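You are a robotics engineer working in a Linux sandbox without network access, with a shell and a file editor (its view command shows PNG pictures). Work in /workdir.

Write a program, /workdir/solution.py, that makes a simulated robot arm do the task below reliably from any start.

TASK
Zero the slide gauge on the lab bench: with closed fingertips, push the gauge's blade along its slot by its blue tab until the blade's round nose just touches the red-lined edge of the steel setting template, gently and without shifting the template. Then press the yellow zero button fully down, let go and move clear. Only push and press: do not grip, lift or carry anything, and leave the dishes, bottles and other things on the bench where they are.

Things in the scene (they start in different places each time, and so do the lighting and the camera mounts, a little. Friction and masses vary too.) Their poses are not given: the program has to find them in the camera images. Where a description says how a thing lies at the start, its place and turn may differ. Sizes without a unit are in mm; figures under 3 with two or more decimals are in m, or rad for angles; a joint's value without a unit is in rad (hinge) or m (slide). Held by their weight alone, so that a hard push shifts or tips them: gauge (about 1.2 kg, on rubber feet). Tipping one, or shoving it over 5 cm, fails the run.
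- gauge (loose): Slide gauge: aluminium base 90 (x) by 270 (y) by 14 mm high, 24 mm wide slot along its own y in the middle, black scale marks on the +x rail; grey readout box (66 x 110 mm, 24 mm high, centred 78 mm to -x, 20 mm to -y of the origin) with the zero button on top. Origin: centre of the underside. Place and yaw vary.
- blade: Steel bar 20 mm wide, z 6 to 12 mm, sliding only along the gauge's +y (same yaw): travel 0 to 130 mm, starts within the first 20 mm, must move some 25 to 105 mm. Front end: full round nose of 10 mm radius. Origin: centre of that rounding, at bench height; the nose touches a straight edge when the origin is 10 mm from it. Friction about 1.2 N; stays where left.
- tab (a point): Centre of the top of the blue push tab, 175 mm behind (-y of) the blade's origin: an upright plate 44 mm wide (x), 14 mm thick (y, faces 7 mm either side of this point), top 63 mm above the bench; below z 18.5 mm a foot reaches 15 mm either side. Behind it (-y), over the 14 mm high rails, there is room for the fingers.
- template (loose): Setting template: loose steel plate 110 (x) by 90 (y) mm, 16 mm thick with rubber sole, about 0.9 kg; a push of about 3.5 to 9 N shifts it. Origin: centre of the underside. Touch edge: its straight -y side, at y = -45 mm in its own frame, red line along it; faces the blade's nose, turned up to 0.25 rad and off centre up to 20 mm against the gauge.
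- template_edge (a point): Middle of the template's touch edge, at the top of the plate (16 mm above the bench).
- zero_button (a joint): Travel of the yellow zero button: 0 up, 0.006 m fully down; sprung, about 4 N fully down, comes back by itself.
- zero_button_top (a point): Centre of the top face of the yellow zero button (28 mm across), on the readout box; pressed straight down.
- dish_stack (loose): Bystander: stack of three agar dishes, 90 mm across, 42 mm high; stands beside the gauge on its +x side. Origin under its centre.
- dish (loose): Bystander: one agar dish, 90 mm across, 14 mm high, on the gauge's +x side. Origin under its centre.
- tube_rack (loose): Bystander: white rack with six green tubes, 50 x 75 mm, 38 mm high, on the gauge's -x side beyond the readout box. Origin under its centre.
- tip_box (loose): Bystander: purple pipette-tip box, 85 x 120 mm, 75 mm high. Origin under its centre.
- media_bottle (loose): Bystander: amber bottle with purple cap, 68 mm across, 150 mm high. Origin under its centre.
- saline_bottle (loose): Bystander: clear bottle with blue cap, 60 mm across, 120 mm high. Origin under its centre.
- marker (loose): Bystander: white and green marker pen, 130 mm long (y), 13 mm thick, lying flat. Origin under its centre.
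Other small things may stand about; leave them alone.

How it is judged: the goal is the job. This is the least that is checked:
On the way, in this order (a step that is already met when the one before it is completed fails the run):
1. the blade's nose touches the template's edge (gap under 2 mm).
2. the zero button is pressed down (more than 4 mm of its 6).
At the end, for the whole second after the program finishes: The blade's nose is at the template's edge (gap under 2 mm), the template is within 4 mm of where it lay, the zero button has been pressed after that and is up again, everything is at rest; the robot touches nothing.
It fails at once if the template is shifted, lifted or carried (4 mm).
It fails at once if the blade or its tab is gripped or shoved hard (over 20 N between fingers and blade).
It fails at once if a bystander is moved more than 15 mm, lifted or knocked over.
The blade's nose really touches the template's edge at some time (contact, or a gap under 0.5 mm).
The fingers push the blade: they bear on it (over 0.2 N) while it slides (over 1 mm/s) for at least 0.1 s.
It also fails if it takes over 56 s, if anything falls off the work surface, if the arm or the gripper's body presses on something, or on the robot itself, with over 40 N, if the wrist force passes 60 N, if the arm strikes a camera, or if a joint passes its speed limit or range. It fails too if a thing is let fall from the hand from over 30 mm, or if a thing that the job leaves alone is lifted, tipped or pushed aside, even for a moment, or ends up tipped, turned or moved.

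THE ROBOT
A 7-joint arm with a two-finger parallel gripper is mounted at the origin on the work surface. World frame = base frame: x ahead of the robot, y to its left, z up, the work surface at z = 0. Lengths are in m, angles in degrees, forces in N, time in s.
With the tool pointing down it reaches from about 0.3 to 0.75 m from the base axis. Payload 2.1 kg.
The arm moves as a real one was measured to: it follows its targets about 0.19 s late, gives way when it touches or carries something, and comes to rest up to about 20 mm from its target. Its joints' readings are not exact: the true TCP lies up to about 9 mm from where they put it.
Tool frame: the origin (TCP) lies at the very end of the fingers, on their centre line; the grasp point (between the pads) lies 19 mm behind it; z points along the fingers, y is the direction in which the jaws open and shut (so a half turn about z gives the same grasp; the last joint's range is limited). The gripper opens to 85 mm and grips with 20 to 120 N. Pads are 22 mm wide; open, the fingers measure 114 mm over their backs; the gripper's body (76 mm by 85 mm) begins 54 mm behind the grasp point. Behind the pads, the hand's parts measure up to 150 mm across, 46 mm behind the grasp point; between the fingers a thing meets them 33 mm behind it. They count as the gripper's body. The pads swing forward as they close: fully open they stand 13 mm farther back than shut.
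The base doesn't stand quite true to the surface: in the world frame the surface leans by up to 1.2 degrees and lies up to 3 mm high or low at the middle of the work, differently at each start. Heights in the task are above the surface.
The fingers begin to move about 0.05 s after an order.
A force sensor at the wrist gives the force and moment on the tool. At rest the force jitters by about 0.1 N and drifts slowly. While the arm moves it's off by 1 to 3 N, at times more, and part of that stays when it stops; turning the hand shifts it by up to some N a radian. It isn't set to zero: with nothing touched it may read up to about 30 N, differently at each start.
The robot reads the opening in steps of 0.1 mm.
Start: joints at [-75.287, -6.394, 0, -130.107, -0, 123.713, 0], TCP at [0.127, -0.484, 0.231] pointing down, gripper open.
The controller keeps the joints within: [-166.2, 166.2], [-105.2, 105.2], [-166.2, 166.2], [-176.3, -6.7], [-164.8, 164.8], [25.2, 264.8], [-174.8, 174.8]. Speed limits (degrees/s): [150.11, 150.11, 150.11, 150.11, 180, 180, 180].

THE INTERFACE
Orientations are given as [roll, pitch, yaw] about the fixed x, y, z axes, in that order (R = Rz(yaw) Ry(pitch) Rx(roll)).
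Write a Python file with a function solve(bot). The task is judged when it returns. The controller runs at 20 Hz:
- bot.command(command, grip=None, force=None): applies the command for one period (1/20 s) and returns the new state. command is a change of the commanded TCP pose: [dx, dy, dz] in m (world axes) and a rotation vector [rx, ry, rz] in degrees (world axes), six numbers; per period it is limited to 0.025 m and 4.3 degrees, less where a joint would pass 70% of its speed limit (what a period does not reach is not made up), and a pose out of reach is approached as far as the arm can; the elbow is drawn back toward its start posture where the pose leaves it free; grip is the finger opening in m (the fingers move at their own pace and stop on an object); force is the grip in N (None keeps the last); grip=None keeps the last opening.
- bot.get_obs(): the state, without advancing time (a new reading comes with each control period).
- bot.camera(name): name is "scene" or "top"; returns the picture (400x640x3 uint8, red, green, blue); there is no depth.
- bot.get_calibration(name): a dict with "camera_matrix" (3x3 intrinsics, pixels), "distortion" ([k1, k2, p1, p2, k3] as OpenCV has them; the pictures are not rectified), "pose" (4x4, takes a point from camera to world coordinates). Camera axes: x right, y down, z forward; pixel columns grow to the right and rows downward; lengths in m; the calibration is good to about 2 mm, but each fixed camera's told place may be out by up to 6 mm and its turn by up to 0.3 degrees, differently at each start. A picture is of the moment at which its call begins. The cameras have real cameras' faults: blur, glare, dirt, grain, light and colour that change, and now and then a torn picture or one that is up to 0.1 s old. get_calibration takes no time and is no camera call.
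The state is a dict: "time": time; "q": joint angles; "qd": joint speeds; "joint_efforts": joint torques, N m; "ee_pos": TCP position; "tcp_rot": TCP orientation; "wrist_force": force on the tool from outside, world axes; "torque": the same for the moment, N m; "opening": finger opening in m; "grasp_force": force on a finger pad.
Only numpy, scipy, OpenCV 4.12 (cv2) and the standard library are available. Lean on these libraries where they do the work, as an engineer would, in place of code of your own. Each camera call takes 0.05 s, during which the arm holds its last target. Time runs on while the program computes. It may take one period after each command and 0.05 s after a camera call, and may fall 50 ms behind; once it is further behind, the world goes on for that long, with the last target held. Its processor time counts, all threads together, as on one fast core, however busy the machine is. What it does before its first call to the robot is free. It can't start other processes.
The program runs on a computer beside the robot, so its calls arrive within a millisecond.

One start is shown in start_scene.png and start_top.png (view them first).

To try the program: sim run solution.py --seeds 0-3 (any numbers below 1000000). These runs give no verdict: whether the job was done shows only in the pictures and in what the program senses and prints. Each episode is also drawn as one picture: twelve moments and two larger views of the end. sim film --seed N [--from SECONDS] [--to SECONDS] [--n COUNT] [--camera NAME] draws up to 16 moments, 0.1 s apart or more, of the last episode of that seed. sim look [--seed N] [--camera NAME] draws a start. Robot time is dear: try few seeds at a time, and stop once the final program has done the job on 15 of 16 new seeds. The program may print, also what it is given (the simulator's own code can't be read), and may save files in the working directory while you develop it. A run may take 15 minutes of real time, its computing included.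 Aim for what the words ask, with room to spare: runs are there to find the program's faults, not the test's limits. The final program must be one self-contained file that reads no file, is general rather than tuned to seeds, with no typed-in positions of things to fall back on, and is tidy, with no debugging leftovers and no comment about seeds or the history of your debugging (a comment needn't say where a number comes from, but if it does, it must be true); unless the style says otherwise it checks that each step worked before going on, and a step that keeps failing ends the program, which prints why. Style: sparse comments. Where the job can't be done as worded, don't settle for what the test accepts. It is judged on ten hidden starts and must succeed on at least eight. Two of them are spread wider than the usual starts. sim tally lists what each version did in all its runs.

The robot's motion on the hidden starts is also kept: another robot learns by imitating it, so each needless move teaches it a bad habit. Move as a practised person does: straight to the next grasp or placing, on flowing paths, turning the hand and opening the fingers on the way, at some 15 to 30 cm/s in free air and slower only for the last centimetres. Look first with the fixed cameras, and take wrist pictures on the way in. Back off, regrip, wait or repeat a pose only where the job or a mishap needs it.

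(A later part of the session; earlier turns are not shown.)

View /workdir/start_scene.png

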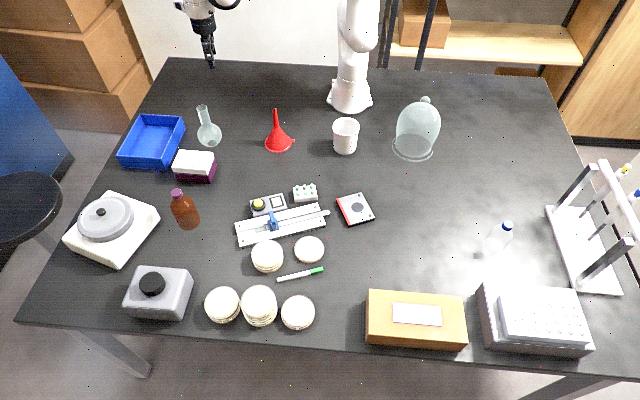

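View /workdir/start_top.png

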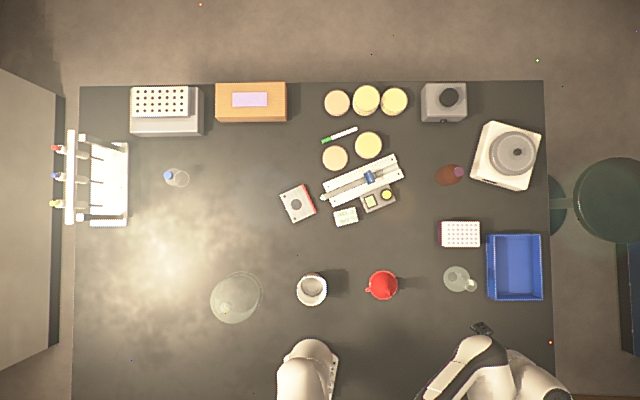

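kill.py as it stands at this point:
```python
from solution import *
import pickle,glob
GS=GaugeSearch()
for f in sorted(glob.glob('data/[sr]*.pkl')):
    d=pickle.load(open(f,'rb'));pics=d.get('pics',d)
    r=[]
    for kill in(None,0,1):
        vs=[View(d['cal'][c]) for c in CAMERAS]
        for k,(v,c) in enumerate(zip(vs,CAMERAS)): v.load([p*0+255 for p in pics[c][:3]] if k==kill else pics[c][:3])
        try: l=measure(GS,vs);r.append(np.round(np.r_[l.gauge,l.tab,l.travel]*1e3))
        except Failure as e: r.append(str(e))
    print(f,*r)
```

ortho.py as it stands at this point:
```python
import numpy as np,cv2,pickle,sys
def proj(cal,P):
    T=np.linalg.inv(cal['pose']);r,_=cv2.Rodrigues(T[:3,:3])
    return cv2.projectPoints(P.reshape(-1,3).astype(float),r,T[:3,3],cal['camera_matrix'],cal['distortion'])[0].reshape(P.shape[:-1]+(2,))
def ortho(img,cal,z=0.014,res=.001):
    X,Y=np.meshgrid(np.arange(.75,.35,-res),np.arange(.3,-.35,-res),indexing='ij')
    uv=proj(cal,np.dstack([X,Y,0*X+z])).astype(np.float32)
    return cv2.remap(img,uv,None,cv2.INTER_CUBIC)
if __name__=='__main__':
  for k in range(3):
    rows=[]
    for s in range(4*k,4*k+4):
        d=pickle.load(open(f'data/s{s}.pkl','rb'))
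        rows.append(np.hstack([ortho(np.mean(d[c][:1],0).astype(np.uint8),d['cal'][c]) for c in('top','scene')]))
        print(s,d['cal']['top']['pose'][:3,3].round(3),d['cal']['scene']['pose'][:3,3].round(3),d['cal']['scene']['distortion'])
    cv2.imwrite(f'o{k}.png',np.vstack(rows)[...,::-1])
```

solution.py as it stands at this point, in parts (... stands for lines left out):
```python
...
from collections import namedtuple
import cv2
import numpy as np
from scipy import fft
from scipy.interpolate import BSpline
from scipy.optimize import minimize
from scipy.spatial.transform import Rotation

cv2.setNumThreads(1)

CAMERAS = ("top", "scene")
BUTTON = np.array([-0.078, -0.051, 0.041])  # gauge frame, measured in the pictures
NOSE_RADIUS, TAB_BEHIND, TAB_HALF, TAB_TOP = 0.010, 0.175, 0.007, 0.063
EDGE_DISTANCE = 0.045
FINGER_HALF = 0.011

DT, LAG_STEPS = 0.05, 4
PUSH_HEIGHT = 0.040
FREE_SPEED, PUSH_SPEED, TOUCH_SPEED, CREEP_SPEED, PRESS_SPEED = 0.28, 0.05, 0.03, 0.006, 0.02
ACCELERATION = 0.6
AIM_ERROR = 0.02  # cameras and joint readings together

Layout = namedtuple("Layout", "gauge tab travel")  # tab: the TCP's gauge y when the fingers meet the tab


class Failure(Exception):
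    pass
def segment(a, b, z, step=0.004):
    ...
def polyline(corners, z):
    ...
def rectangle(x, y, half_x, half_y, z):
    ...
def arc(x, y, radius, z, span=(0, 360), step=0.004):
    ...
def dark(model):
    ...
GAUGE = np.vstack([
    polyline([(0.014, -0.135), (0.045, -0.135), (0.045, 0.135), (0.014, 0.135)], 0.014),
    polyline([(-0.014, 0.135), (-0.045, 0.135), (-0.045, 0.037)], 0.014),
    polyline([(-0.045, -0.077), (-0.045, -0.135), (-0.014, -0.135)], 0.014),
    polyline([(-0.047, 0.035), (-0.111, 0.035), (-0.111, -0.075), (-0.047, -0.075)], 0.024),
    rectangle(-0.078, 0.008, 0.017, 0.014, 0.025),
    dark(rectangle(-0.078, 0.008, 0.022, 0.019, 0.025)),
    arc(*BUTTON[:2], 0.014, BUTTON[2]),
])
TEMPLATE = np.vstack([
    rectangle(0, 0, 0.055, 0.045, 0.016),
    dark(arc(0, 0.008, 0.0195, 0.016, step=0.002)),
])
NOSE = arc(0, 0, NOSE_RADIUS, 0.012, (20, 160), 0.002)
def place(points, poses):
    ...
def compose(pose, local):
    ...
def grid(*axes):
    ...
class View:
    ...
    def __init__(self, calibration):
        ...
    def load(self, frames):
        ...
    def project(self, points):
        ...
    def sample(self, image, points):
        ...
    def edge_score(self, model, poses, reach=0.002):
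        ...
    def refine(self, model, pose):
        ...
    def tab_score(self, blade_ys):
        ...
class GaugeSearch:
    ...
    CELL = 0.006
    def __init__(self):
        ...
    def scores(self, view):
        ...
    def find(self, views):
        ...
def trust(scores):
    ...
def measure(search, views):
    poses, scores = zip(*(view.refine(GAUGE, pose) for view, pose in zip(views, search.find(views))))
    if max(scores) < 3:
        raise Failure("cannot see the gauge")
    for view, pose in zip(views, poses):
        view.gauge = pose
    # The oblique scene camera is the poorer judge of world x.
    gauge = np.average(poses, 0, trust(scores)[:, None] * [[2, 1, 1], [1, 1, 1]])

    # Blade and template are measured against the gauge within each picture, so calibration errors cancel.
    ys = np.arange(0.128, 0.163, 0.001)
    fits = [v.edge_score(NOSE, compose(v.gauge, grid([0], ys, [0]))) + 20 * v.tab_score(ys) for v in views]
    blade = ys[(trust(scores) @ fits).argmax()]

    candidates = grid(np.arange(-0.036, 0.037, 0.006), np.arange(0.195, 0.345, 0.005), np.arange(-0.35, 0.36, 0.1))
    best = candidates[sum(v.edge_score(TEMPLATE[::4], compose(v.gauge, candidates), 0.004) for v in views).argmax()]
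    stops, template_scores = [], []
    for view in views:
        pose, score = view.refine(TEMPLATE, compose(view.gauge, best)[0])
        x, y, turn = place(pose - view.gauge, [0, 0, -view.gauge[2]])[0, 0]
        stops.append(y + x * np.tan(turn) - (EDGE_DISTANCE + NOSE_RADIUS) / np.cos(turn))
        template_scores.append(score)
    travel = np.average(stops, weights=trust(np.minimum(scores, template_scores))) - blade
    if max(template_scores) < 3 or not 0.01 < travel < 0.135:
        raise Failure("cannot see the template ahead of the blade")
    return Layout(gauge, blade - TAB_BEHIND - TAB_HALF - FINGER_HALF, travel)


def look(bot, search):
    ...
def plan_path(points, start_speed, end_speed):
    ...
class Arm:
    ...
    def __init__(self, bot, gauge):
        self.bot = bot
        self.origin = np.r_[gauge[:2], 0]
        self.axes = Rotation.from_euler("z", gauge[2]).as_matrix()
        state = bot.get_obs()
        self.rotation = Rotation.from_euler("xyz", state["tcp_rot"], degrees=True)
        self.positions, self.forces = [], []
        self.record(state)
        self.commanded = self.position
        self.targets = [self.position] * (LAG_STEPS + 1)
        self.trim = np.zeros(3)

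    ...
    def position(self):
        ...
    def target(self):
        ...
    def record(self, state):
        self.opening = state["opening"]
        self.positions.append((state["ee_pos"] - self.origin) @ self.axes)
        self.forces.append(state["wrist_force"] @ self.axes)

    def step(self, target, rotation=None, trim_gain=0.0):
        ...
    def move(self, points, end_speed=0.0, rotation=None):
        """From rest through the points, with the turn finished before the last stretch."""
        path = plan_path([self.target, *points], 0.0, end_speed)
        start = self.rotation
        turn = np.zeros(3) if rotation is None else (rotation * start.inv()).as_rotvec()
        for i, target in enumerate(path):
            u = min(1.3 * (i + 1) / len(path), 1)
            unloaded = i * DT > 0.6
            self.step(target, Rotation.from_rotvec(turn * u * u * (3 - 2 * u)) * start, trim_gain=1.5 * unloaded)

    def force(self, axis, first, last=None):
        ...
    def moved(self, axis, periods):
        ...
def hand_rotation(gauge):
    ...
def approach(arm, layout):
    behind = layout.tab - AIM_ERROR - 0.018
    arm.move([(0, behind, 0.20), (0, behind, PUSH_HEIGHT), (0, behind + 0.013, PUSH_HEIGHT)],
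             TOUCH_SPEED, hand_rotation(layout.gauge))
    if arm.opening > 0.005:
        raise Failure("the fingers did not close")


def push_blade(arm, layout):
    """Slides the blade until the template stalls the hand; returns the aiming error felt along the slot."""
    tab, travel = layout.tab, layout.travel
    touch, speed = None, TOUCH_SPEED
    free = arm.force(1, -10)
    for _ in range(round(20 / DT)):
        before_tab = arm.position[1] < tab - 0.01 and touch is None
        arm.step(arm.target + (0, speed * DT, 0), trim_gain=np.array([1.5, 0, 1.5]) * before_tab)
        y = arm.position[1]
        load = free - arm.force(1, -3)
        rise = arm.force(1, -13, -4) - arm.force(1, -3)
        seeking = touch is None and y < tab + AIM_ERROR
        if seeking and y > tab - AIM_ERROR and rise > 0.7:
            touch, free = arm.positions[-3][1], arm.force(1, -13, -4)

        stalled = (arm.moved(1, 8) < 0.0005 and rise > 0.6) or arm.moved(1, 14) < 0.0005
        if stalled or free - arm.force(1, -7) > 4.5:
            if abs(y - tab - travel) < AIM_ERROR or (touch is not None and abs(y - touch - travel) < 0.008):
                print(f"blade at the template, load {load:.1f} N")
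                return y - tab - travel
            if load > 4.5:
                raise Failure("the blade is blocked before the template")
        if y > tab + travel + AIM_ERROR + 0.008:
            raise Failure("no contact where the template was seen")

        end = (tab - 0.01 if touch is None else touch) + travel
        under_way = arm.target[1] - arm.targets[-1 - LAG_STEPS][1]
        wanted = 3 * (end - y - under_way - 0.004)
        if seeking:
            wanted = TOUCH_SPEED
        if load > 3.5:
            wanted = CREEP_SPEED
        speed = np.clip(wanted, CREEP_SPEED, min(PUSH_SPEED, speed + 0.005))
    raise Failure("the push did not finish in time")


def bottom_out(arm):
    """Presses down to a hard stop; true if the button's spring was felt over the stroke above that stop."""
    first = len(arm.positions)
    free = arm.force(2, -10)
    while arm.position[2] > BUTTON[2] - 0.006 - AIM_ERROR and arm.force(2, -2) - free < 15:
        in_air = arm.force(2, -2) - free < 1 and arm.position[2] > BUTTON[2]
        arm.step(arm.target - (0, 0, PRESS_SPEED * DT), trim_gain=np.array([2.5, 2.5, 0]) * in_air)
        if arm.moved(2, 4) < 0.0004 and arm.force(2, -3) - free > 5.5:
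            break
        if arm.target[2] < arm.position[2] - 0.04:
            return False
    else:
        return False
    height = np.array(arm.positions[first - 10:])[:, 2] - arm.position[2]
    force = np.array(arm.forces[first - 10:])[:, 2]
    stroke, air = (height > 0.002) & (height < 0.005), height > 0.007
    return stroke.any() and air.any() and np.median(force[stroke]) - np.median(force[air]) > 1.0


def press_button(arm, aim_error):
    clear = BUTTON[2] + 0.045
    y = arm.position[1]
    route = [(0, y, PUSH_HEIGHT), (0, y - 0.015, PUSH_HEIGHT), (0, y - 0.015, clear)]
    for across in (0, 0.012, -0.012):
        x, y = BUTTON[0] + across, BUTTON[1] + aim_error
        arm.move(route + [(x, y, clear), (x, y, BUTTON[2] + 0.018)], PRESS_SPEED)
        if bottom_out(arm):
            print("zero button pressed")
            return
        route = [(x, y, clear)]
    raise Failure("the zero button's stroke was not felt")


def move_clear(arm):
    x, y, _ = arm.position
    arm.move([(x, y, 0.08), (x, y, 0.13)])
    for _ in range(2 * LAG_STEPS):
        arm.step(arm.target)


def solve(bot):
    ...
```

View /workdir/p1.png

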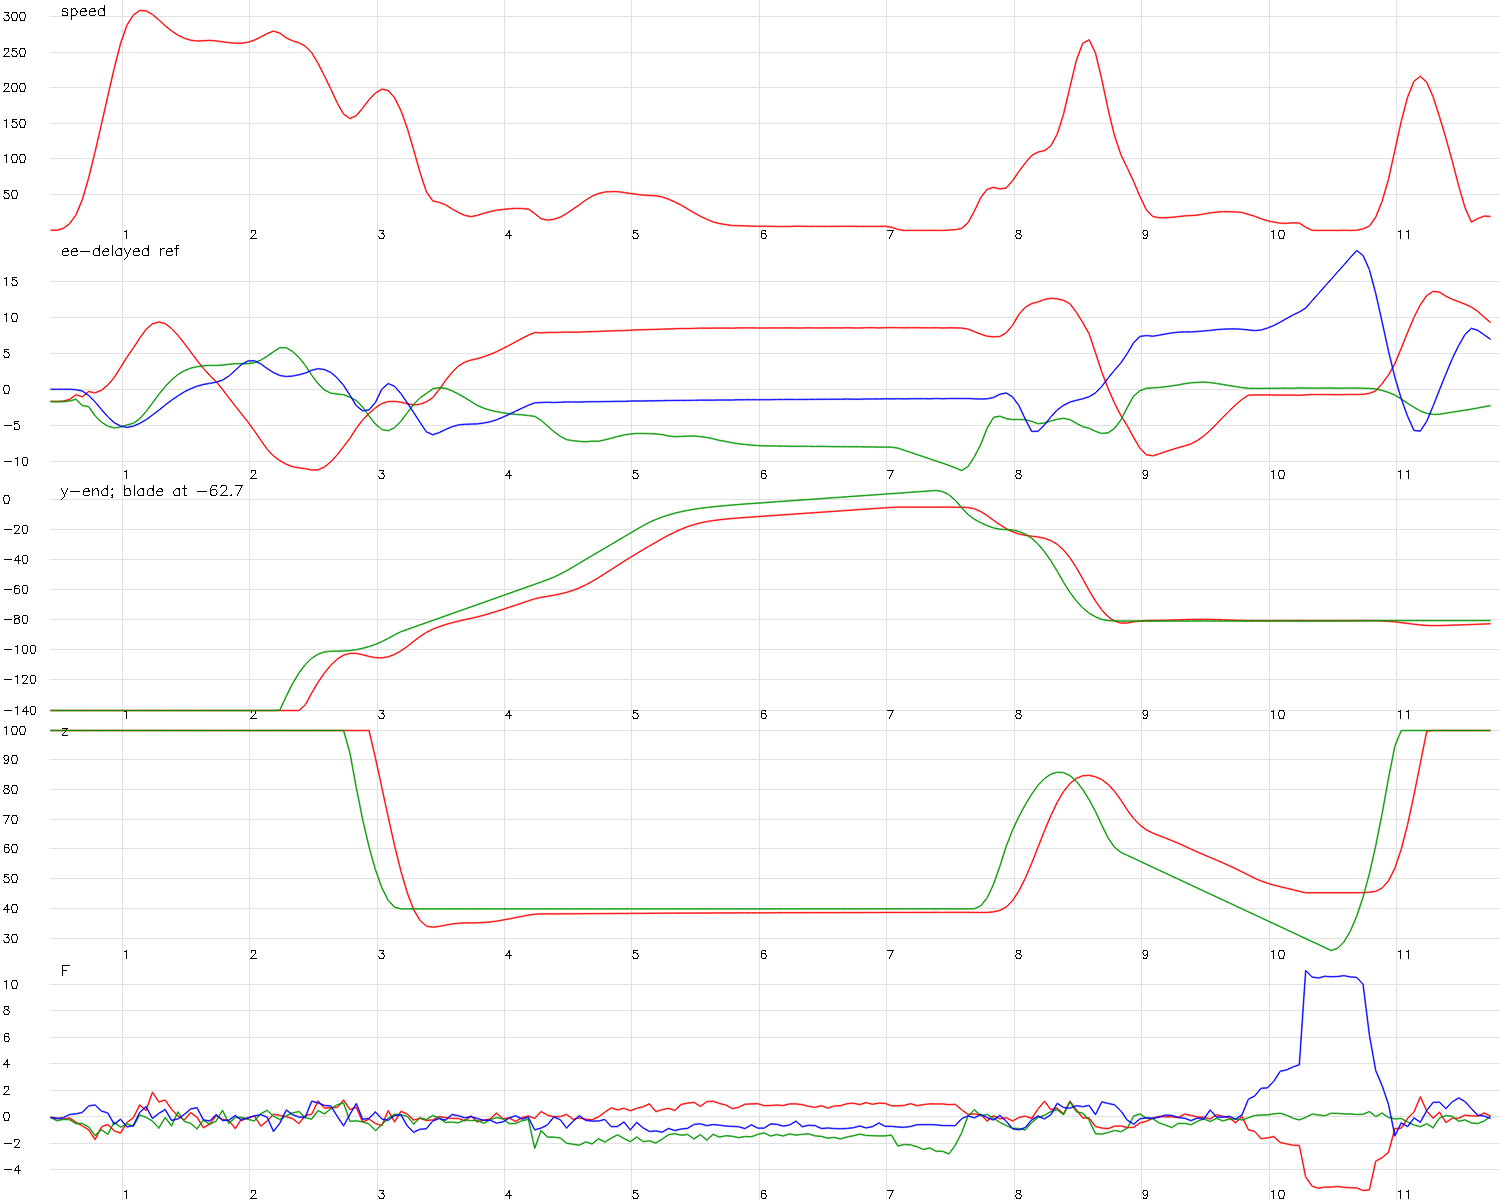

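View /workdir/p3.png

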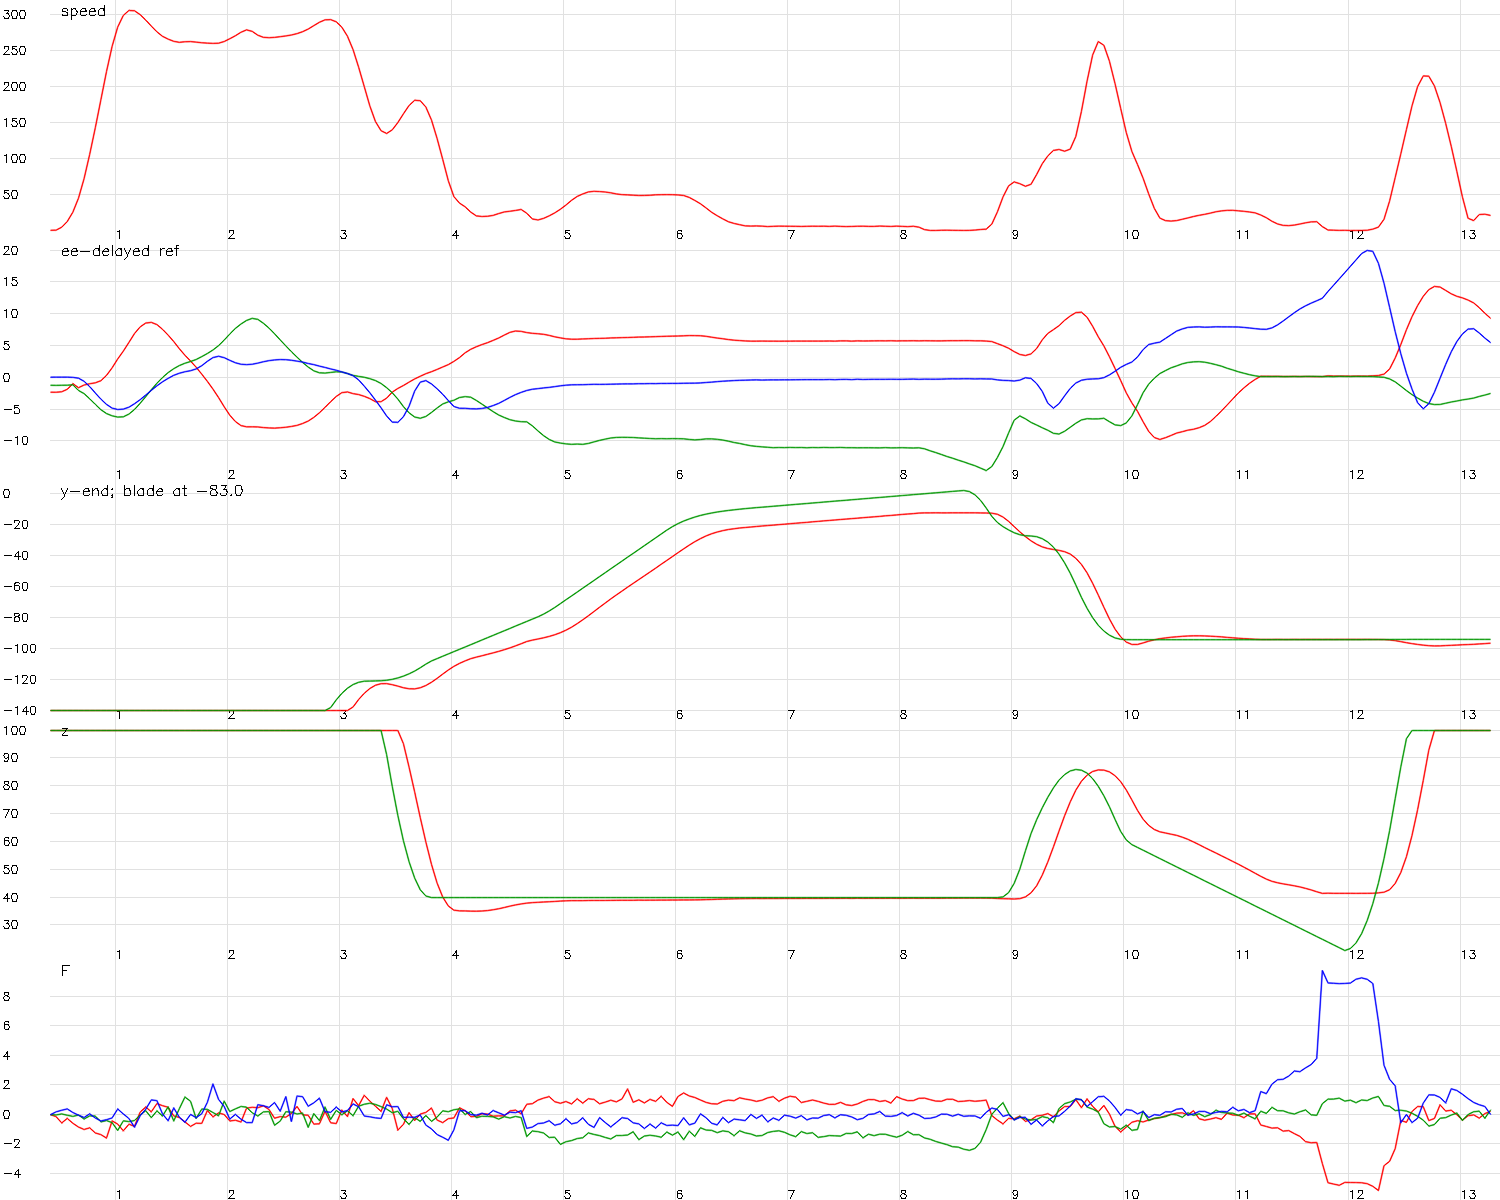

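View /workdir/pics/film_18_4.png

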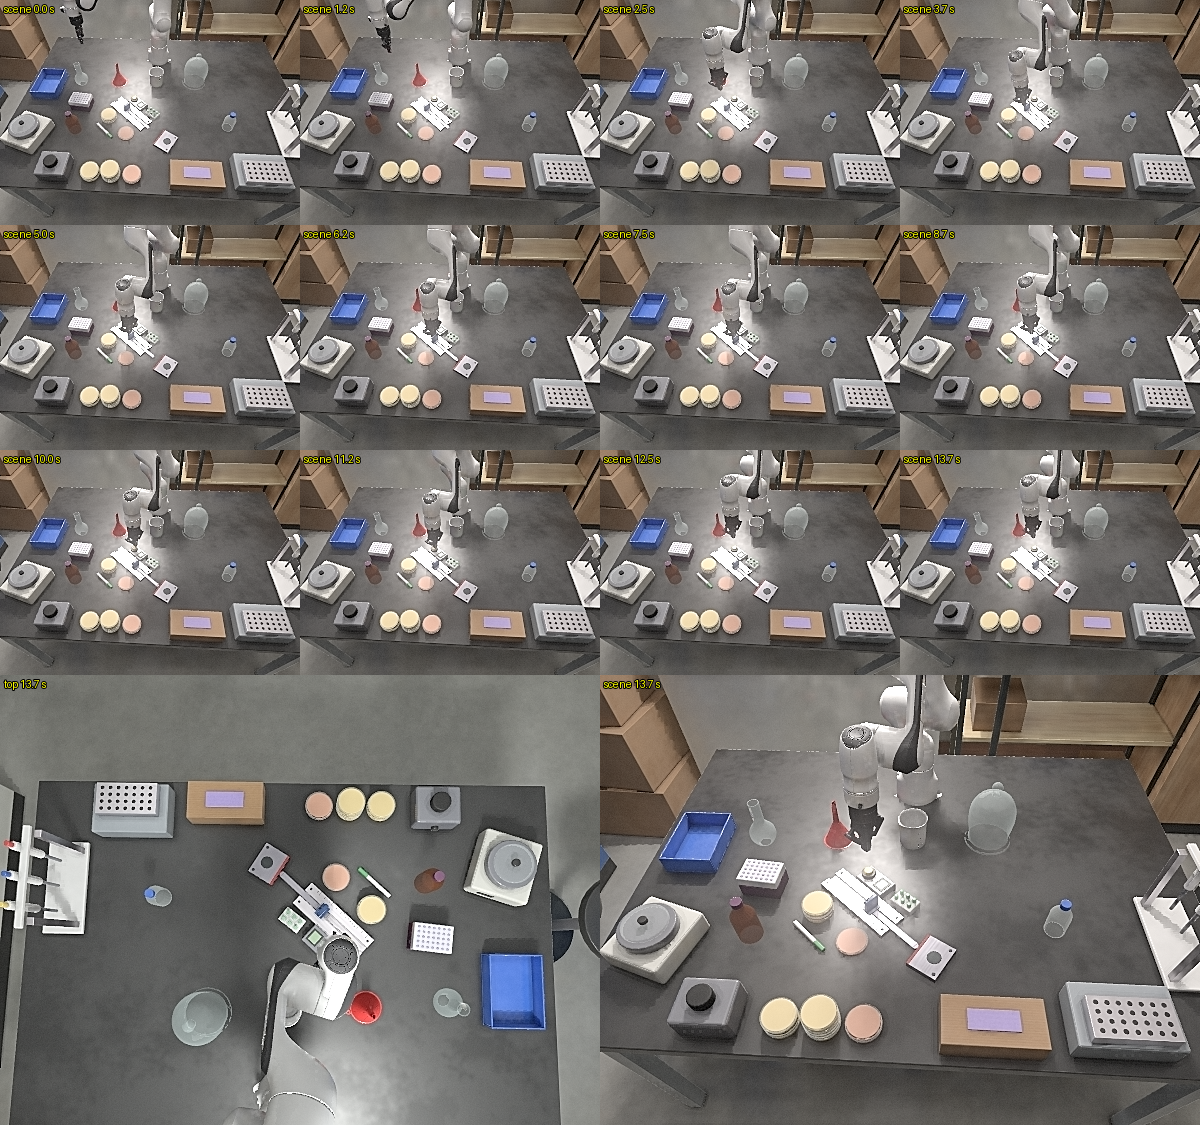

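```bash
cd /workdir; python3 - <<'E'
from solution import *
import pickle
GS=GaugeSearch();V=[]
for s in range(12):
    d=pickle.load(open(f'data/s{s}.pkl','rb'));vs=[View(d['cal'][c]) for c in CAMERAS]
    for v,c in zip(vs,CAMERAS): v.load(d[c][:3])
    measure(GS,vs);V.append(vs)
    if s in(4,11):
        p=GS.find(vs[1:]);print(s,p,vs[1].refine(GAUGE,p[0]),vs[1].gauge,vs[1].edge_score(GAUGE,vs[1].gauge))
for z in np.arange(.038,.051,.001):
    print(round(z,3),np.mean([v[1].edge_score(arc(-.078,-.051,.014,z,(130,230),.002),v[1].gauge)[0] for v in V]).round(2))
for y in np.arange(-.054,-.047,.001):
    print(round(y,3),np.mean([v[0].edge_score(arc(-.078,y,.014,.045),v[0].gauge)[0] for v in V]).round(2))
E
```

```text
4 [array([ 0.516     , -0.15      ,  2.44346095])] (array([ 0.51385379, -0.14951473,  2.40540422]), np.float64(2.4915146827697754)) [ 0.51459852 -0.15076731 -0.72727818] [3.459005]
11 [array([ 0.498     , -0.114     ,  3.05432619])] (array([ 0.50040658, -0.11041974,  3.02225775]), np.float64(3.730945348739624)) [ 0.50078763 -0.10998174 -0.12071516] [5.374017]
0.038 2.79
0.039 3.47
0.04 4.17
0.041 4.81
0.042 5.38
0.043 5.83
0.044 6.14
0.045 6.31
0.046 6.24
0.047 5.99
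0.048 5.54
0.049 4.95
0.05 4.27
-0.054 5.06
-0.053 5.96
-0.052 6.66
-0.051 7.11
-0.05 7.25
-0.049 7.11
-0.048 6.68
```

```bash
cd /workdir; python3 - <<'E'
s=open('solution.py').read()
def rep(a,b):
    global s
    assert s.count(a)==1,a
    s=s.replace(a,b)
rep("-0.051, 0.041]","-0.050, 0.045]")
rep("PUSH_HEIGHT = 0.040","PUSH_HEIGHT = 0.043")
rep("AIM_ERROR = 0.02 ","AIM_ERROR = 0.024 ")
rep('''    poses, scores = zip(*(view.refine(GAUGE, pose) for view, pose in zip(views, search.find(views))))
''','''    rough = search.find(views)
    # Under glare the base looks much the same end for end, so both ways are fitted.
    ways = [[view.refine(GAUGE, pose + (0, 0, flip)) for view, pose in zip(views, rough)] for flip in (0, np.pi)]
    poses, scores = zip(*max(ways, key=lambda way: sum(score for _, score in way)))
''')
rep('''            unloaded = i * DT > 0.6
''','''            arriving = i * DT > max(0.6, len(path) * DT - 0.8)
''')
rep("trim_gain=1.5 * unloaded","trim_gain=1.5 * arriving")
rep("behind = layout.tab - AIM_ERROR - 0.018","behind = layout.tab - AIM_ERROR - 0.016")
rep("before_tab = arm.position[1] < tab - 0.01 and touch is None","before_tab = touch is None and arm.position[1] < tab")
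rep("clear = BUTTON[2] + 0.045","clear = BUTTON[2] + 0.042")
rep("BUTTON[2] + 0.018)","BUTTON[2] + 0.016)")
rep('''    for _ in range(2 * LAG_STEPS):
        arm.step(arm.target)
''','''    for _ in range(round(1 / DT)):
        arm.step(arm.target)
        if max(arm.moved(axis, 3) for axis in range(3)) < 0.001:
            break
''')
a=s.index("    while arm.position[2] > BUTTON");b=s.index("    height = np.array")
s=s[:a]+'''    while arm.moved(2, 4) > 0.0004 or arm.force(2, -3) - free < 5.5:
        load = arm.force(2, -2) - free
        if load > 20 or arm.target[2] < BUTTON[2] - AIM_ERROR - 0.025:
            return False
        arm.step(arm.target - (0, 0, PRESS_SPEED * DT), trim_gain=np.array([2.5, 2.5, 0]) * (load < 1))
'''+s[b:]
rep("        self.opening = state[\"opening\"]\n","        self.opening = state[\"opening\"]\n")
rep("        self.positions, self.forces = [], []\n","        self.positions, self.forces, self.opening = [], [], None\n")
open('solution.py','w').write(s)
E
python3 kill.py; cat solution.py dbg.py > run2.py; sim run run2.py --seeds 20-25 | tee out.txt; python3 ana.py $(grep -o 'data/r_.*pkl' out.txt)
```

```text
data/r_49416.pkl [494. -63. -42. -38.  63.] [496. -62. -45. -38.  64.] [494. -63. -42. -38.  63.]
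data/r_49950.pkl [ 500. -110. -119.  -56.   50.] [ 501. -110. 6164.  -56.   50.] [ 496. -106. -113.  -54.   48.]
data/r_51871.pkl [ 519. -150. -736.  -46.   74.] [ 515. -151. 5555.  -45.   77.] [ 519. -149. -738.  -46.   74.]
data/r_61812.pkl [618.  40. 225. -52.  83.] [625.  35. 226. -53.  83.] [615.  43. 224. -51.  82.]
data/s0.pkl [ 509. -113. -531.  -41.   63.] [ 498. -113. -528.  -41.   63.] [ 515. -113. -535.  -42.   64.]
data/s1.pkl [618.  40. 224. -52.  83.] [625.  35. 226. -53.  83.] [615.  43. 223. -51.  82.]
data/s10.pkl [ 576. -168. -283.  -48.   73.] [ 578. -165. -280.  -48.   72.] [ 575. -170. -286.  -48.   73.]
data/s11.pkl [ 500. -110. -118.  -56.   50.] [ 501. -110. 6164.  -56.   50.] cannot see the gauge
data/s2.pkl [ 574.  -56. -228.  -46.   43.] [ 571.  -53. -223.  -47.   42.] [ 576.  -59. -233.  -44.   43.]
data/s3.pkl [ 592. -112.  413.  -56.   68.] [ 595. -110.  416.  -57.   68.] [ 591. -114.  410.  -56.   69.]
data/s4.pkl [ 519. -150. -736.  -46.   74.] [ 515. -151. 5554.  -45.   77.] [ 519. -149. -738.  -46.   73.]
data/s5.pkl [ 520. -144.  -45.  -56.   65.] [ 521. -145.  -36.  -57.   66.] [ 519. -142.  -54.  -56.   65.]
data/s6.pkl [494. -63. -43. -38.  63.] [496. -62. -44. -38.  64.] [494. -63. -42. -38.  63.]
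data/s7.pkl [586.  -9.  56. -52.  44.] [582.  -6.  60. -52.  44.] [587. -11.  54. -52.  44.]
data/s8.pkl [585. 136. 115. -41.  52.] [590. 135. 111. -41.  51.] [582. 136. 118. -41.  52.]
data/s9.pkl [590. -57.  20. -43.  70.] [585. -56.  21. -43.  69.] [593. -58.  19. -42.  70.]
seed 20: ran (14.62 s, 0.07 s of it while the program computed)
  peaks (forces smoothed over 0.04 s; joint_speed as a share of its limit): {'wrist_N': 10.72, 'joint_speed': 0.21}
  printed:
    blade to travel 42 mm
    blade at the template, load 2.1 N
    zero button pressed
    data/r_53543.pkl
seed 21: ran (12.32 s, 0.07 s of it while the program computed)
  peaks (forces smoothed over 0.04 s; joint_speed as a share of its limit): {'wrist_N': 11.59, 'joint_speed': 0.27}
  printed:
    blade to travel 60 mm
    blade at the template, load 2.8 N
    zero button pressed
    data/r_52194.pkl
seed 22: ran (16.61 s, 0.11 s of it while the program computed)
  peaks (forces smoothed over 0.04 s; joint_speed as a share of its limit): {'wrist_N': 10.02, 'joint_speed': 0.23}
  printed:
    blade to travel 75 mm
    blade at the template, load 2.2 N
    zero button pressed
    data/r_62098.pkl
seed 23: ran (12.6 s, 0.1 s of it while the program computed)
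  peaks (forces smoothed over 0.04 s; joint_speed as a share of its limit): {'wrist_N': 10.96, 'joint_speed': 0.37}
  printed:
    blade to travel 46 mm
    blade at the template, load 2.7 N
    zero button pressed
    data/r_52270.pkl
seed 24: ran (14.4 s, 0.05 s of it while the program computed)
  peaks (forces smoothed over 0.04 s; joint_speed as a share of its limit): {'wrist_N': 11.61, 'joint_speed': 0.23}
  printed:
    blade to travel 80 mm
    blade at the template, load 2.4 N
    zero button pressed
    data/r_47832.pkl
seed 25: ran (14.0 s)
  peaks (forces smoothed over 0.04 s; joint_speed as a share of its limit): {'wrist_N': 10.23, 'joint_speed': 0.22}
  printed:
    blade to travel 99 mm
    blade at the template, load 1.8 N
    zero button pressed
    data/r_57390.pkl
seed 20 drawn, picture: /workdir/pics/film_24_20.png
seed 21 drawn, picture: /workdir/pics/film_24_21.png
seed 22 drawn, picture: /workdir/pics/film_24_22.png
seed 23 drawn, picture: /workdir/pics/film_24_23.png
seed 24 drawn, picture: /workdir/pics/film_24_24.png
seed 25 drawn, picture: /workdir/pics/film_24_25.png
6 run
data/r_53543.pkl T 13.0 yaw 13 travel 42 aim 3.4 push xz [ 1.8 42.7] Fy peak 2.3 bottom [ 0.6 -0.2 -3.1] Fz 10.6 tmpl shift [-0.1  0.4] [0. 0.]
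data/r_52194.pkl T 10.7 yaw -1 travel 60 aim -20.3 push xz [ 3.7 40. ] Fy peak 2.9 bottom [-0.4  0.2 -0.2] Fz 10.7 tmpl shift [-0.4  0. ] [0.1 0. ]
data/r_62098.pkl T 15.0 yaw 25 travel 75 aim 1.2 push xz [ 2.3 43.3] Fy peak 2.3 bottom [ 0.9  0.7 -4.5] Fz 9.8 tmpl shift [0.2 0.3] [-0.   0.2]
data/r_52270.pkl T 11.0 yaw -32 travel 46 aim -6.9 push xz [ 0.9 44. ] Fy peak 3.5 bottom [ 0.2 -0.7 -1.1] Fz 10.0 tmpl shift [0. 0.] [0.  0.1]
data/r_47832.pkl T 12.8 yaw 9 travel 80 aim -11.2 push xz [ 6.  43.7] Fy peak 2.4 bottom [ 1.4  0.6 -6. ] Fz 11.9 tmpl shift [0. 0.] [0.1 0.2]
data/r_57390.pkl T 12.4 yaw 4 travel 99 aim -9.1 push xz [ 2.8 43.3] Fy peak 2.2 bottom [ 0.   0.6 -1.2] Fz 9.4 tmpl shift [0.1 0.2] [0. 0.]
```

View /workdir/p1.png

View /workdir/p2.png

```bash
cd /workdir; sim film --seed 21 --from 3 --to 10 --n 12 --camera scene; python3 - <<'E'
from solution import *
import pickle,glob
np.set_printoptions(precision=1,suppress=True,linewidth=200)
GS=GaugeSearch();rows=[]
for f in sorted(glob.glob('data/r_*')):
    d=pickle.load(open(f,'rb'));vs=[View(d['cal'][c]) for c in CAMERAS]
    for w,c in zip(vs,CAMERAS): w.load(d['pics'][c][:3])
    l=measure(GS,vs);P=d['pos'];k=np.argmax(np.where((P[:,2]<.06)&(abs(P[:,0])<.02),P[:,1],-1e9))
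    print(f,vs[0].gauge*1e3,vs[1].gauge*1e3,'aim %.1f'%((P[k,1]-l.tab-l.travel)*1e3),d['log'][k-1]['tcp_rot'])
    if '52194' in f:
        for sl in(slice(0,3),slice(3,6)):
            row=[]
            for w,c in zip(vs,CAMERAS):
                w.load(d['pics'][c][sl]);A=grid(np.arange(.08,-.14,-.00075),np.arange(.33,-.16,-.00075),[.014]);row.append(w.sample(w.colour,place(A,w.gauge).reshape(294,-1,3)))
            rows.append(np.hstack(row))
cv2.imwrite('z.png',np.vstack(rows)[...,::-1].clip(0,255).astype(np.uint8))
E
```

View /workdir/z.png

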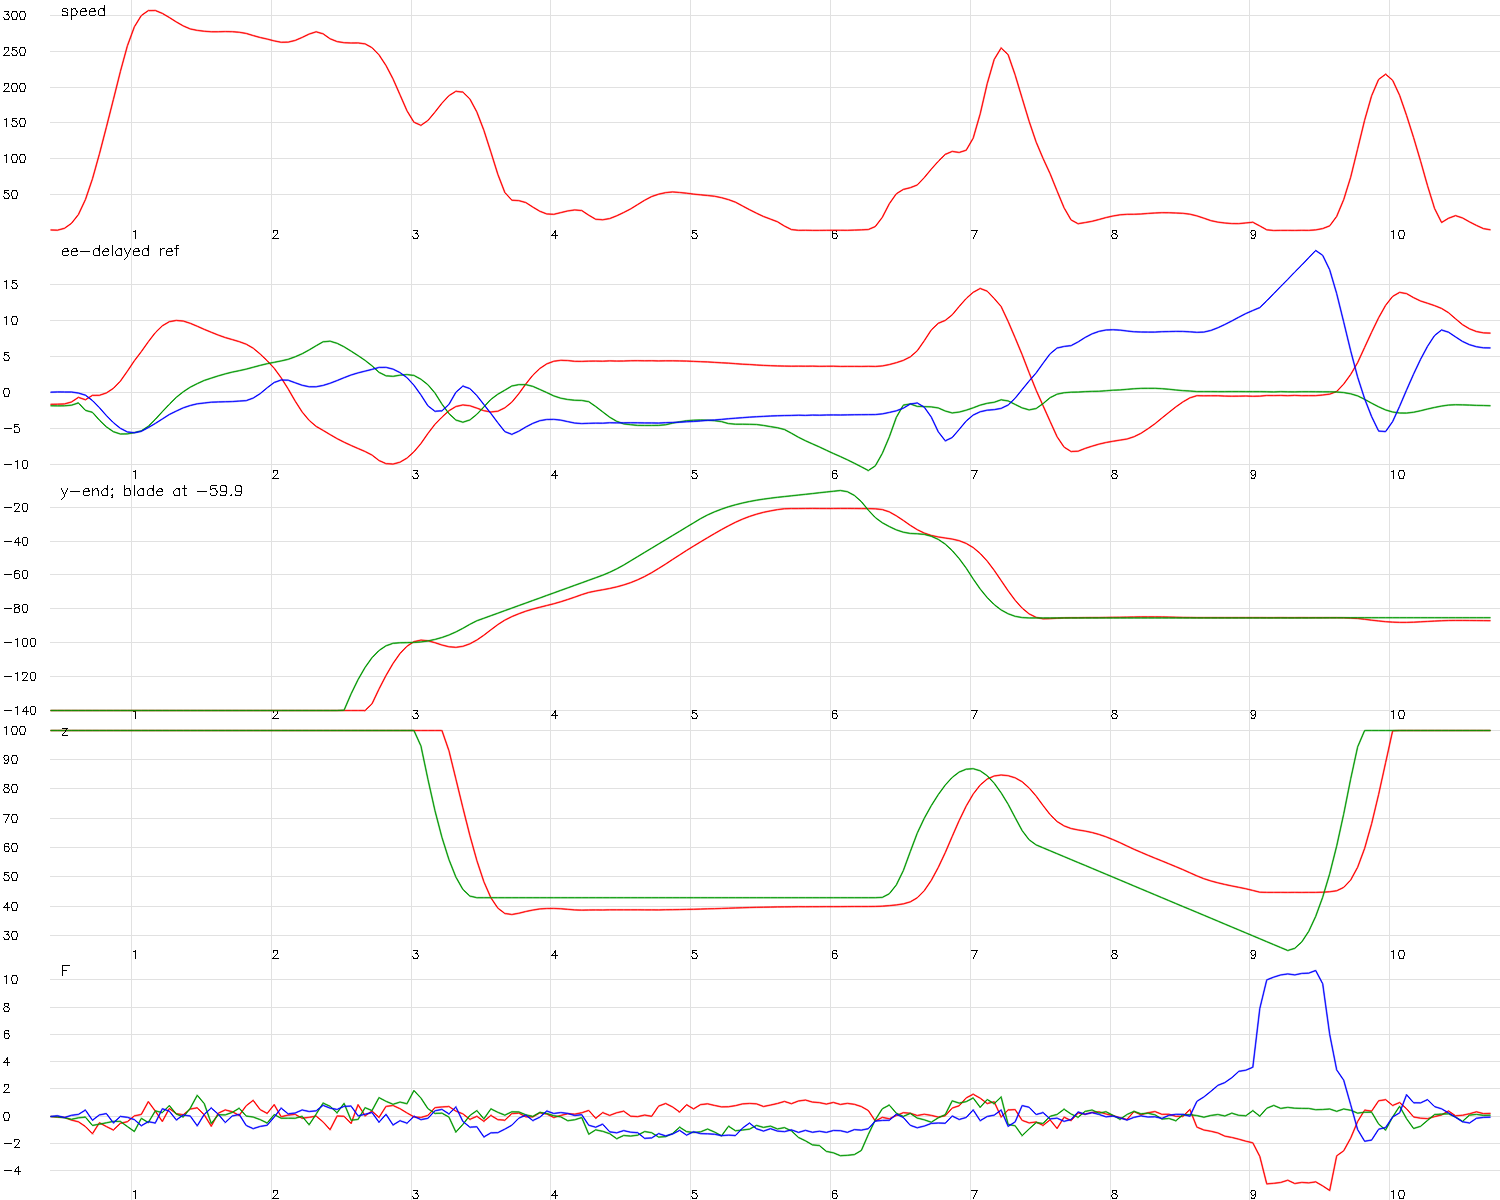

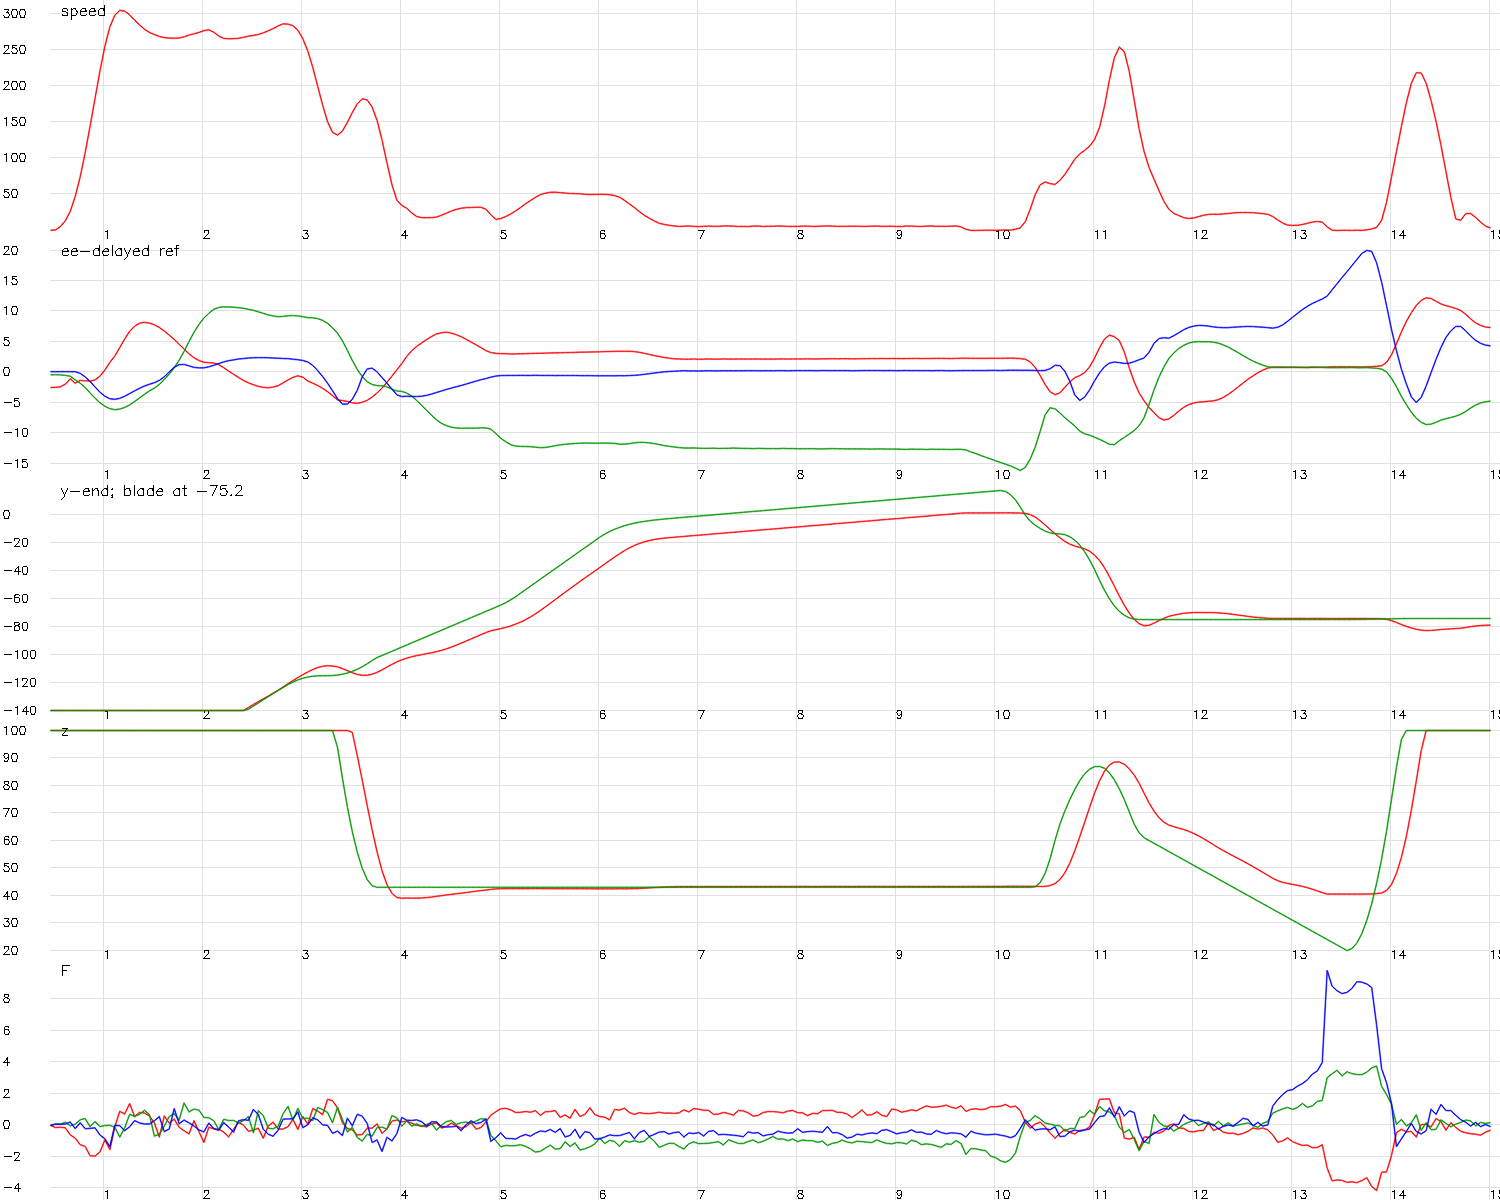

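```text
picture: /workdir/pics/part_0_21.png
data/r_47832.pkl [476.3 -34.4 152.5] [482.5 -41.7 155.2] aim -11.2 [179.   -0.5 -80. ]
data/r_49416.pkl [494.  -63.3 -41.5] [496.  -61.8 -45. ] aim -5.1 [178.9  -0.6 -91.3]
data/r_49950.pkl [ 495.9 -106.1 -113.5] [ 500.9 -110.1 -120.1] aim -8.1 [179.   -0.5 -95.7]
data/r_51871.pkl [ 519.2 -149.5 -737.9] [ 514.6 -150.6 -729. ] aim 1.4 [-179.6   -0.7 -131.4]
data/r_52194.pkl [523.   31.6 -14.8] [513.8  25.1 -25.3] aim -20.3 [179.   -0.8 -89.9]
data/r_52270.pkl [ 524.3 -147.7 -549.2] [ 519.5 -139.9 -551. ] aim -6.9 [-179.9   -0.8 -120.6]
data/r_53543.pkl [534.6 -76.4 236.9] [537.4 -74.6 220.3] aim 3.4 [179.1  -0.4 -75.8]
data/r_57390.pkl [ 573.2 -142.4   65.6] [ 575.8 -143.9   58.3] aim -9.1 [179.2  -0.6 -85.2]
data/r_61812.pkl [615.5  43.5 224.2] [625.   35.4 226.1] aim -12.3 [179.2  -0.8 -76.2]
data/r_62098.pkl [622.1 -44.  428.6] [618.7 -37.7 432.7] aim 1.2 [179.3  -0.5 -64. ]
```

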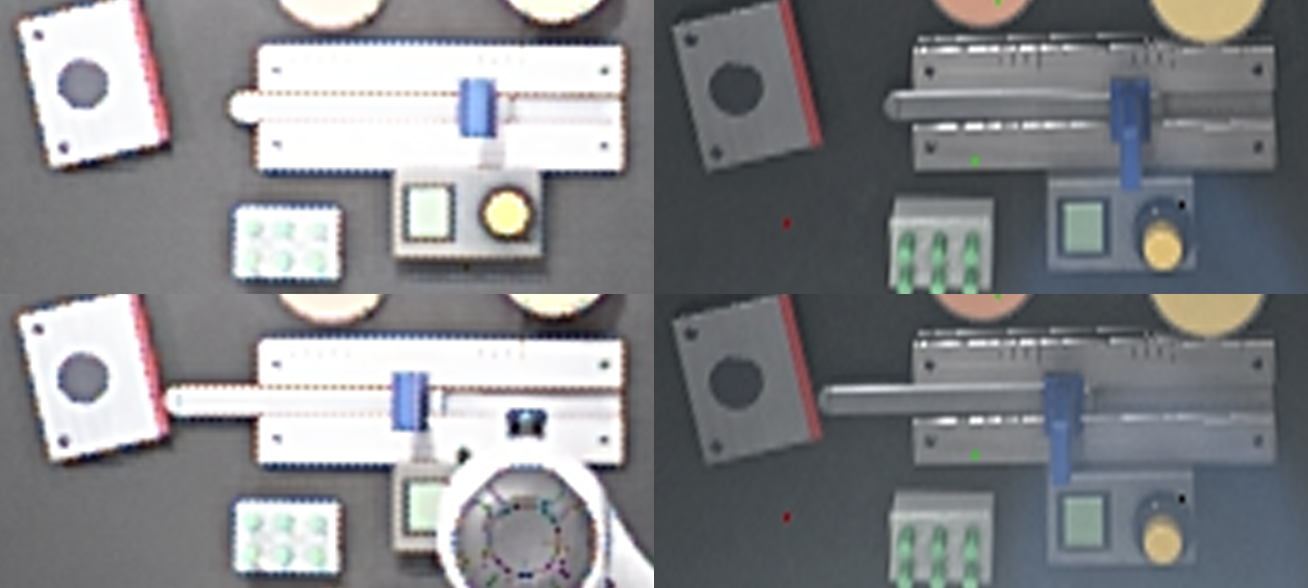

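```bash
cd /workdir; sed -i 's/stops.append(y + x \* np.tan(turn)/stops.append(y - x * np.tan(turn)/' solution.py; python3 - <<'E'
from solution import *
import pickle,glob
GS=GaugeSearch()
for f in sorted(glob.glob('data/r_*')):
    d=pickle.load(open(f,'rb'));vs=[View(d['cal'][c]) for c in CAMERAS]
    for w,c in zip(vs,CAMERAS): w.load(d['pics'][c][:3])
    l=measure(GS,vs);P=d['pos'];F=d['F'][:,1];k=np.argmax(np.where((P[:,2]<.06)&(abs(P[:,0])<.02),P[:,1],-1e9))
    i0=np.argmax(P[:,2]<.05);rs=[];
    for i in range(i0,k):
        rise=np.median(F[i-12:i-3])-np.median(F[i-2:i+1]);rs.append(rise)
        if rise>.7 and P[i,1]>l.tab-.024: break
    print(f,'travel %.1f felt %.1f touch-tab %.1f aim %.1f'%(l.travel*1e3,(P[k,1]-P[i-2,1])*1e3,(P[i-2,1]-l.tab)*1e3,(P[k,1]-l.tab-l.travel)*1e3),'noise %.2f'%max(rs[:-3]),'step %.2f'%(np.median(F[i-12:i-3])-np.median(F[i:i+5])))
E
```

```text
data/r_47832.pkl travel 79.5 felt 80.7 touch-tab -11.7 aim -10.6 noise 0.61 step 1.47
data/r_49416.pkl travel 61.8 felt 62.3 touch-tab -4.5 aim -4.0 noise 0.34 step 1.26
data/r_49950.pkl travel 42.4 felt 43.9 touch-tab -1.7 aim -0.2 noise 0.40 step 1.38
data/r_51871.pkl travel 75.9 felt 76.7 touch-tab -0.9 aim -0.2 noise 0.56 step 1.56
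data/r_52194.pkl travel 50.8 felt 51.1 touch-tab -11.5 aim -11.2 noise 0.54 step 1.38
data/r_52270.pkl travel 43.2 felt 42.3 touch-tab -2.9 aim -3.7 noise 1.16 step 0.96
data/r_53543.pkl travel 45.2 felt 46.0 touch-tab -1.1 aim -0.2 noise 0.30 step 1.42
data/r_57390.pkl travel 94.3 felt 94.8 touch-tab -4.9 aim -4.4 noise 0.33 step 1.25
data/r_61812.pkl travel 83.1 felt 84.6 touch-tab -13.9 aim -12.4 noise 0.42 step 1.11
data/r_62098.pkl travel 83.9 felt 85.6 touch-tab -9.1 aim -7.4 noise 0.30 step 1.45
```

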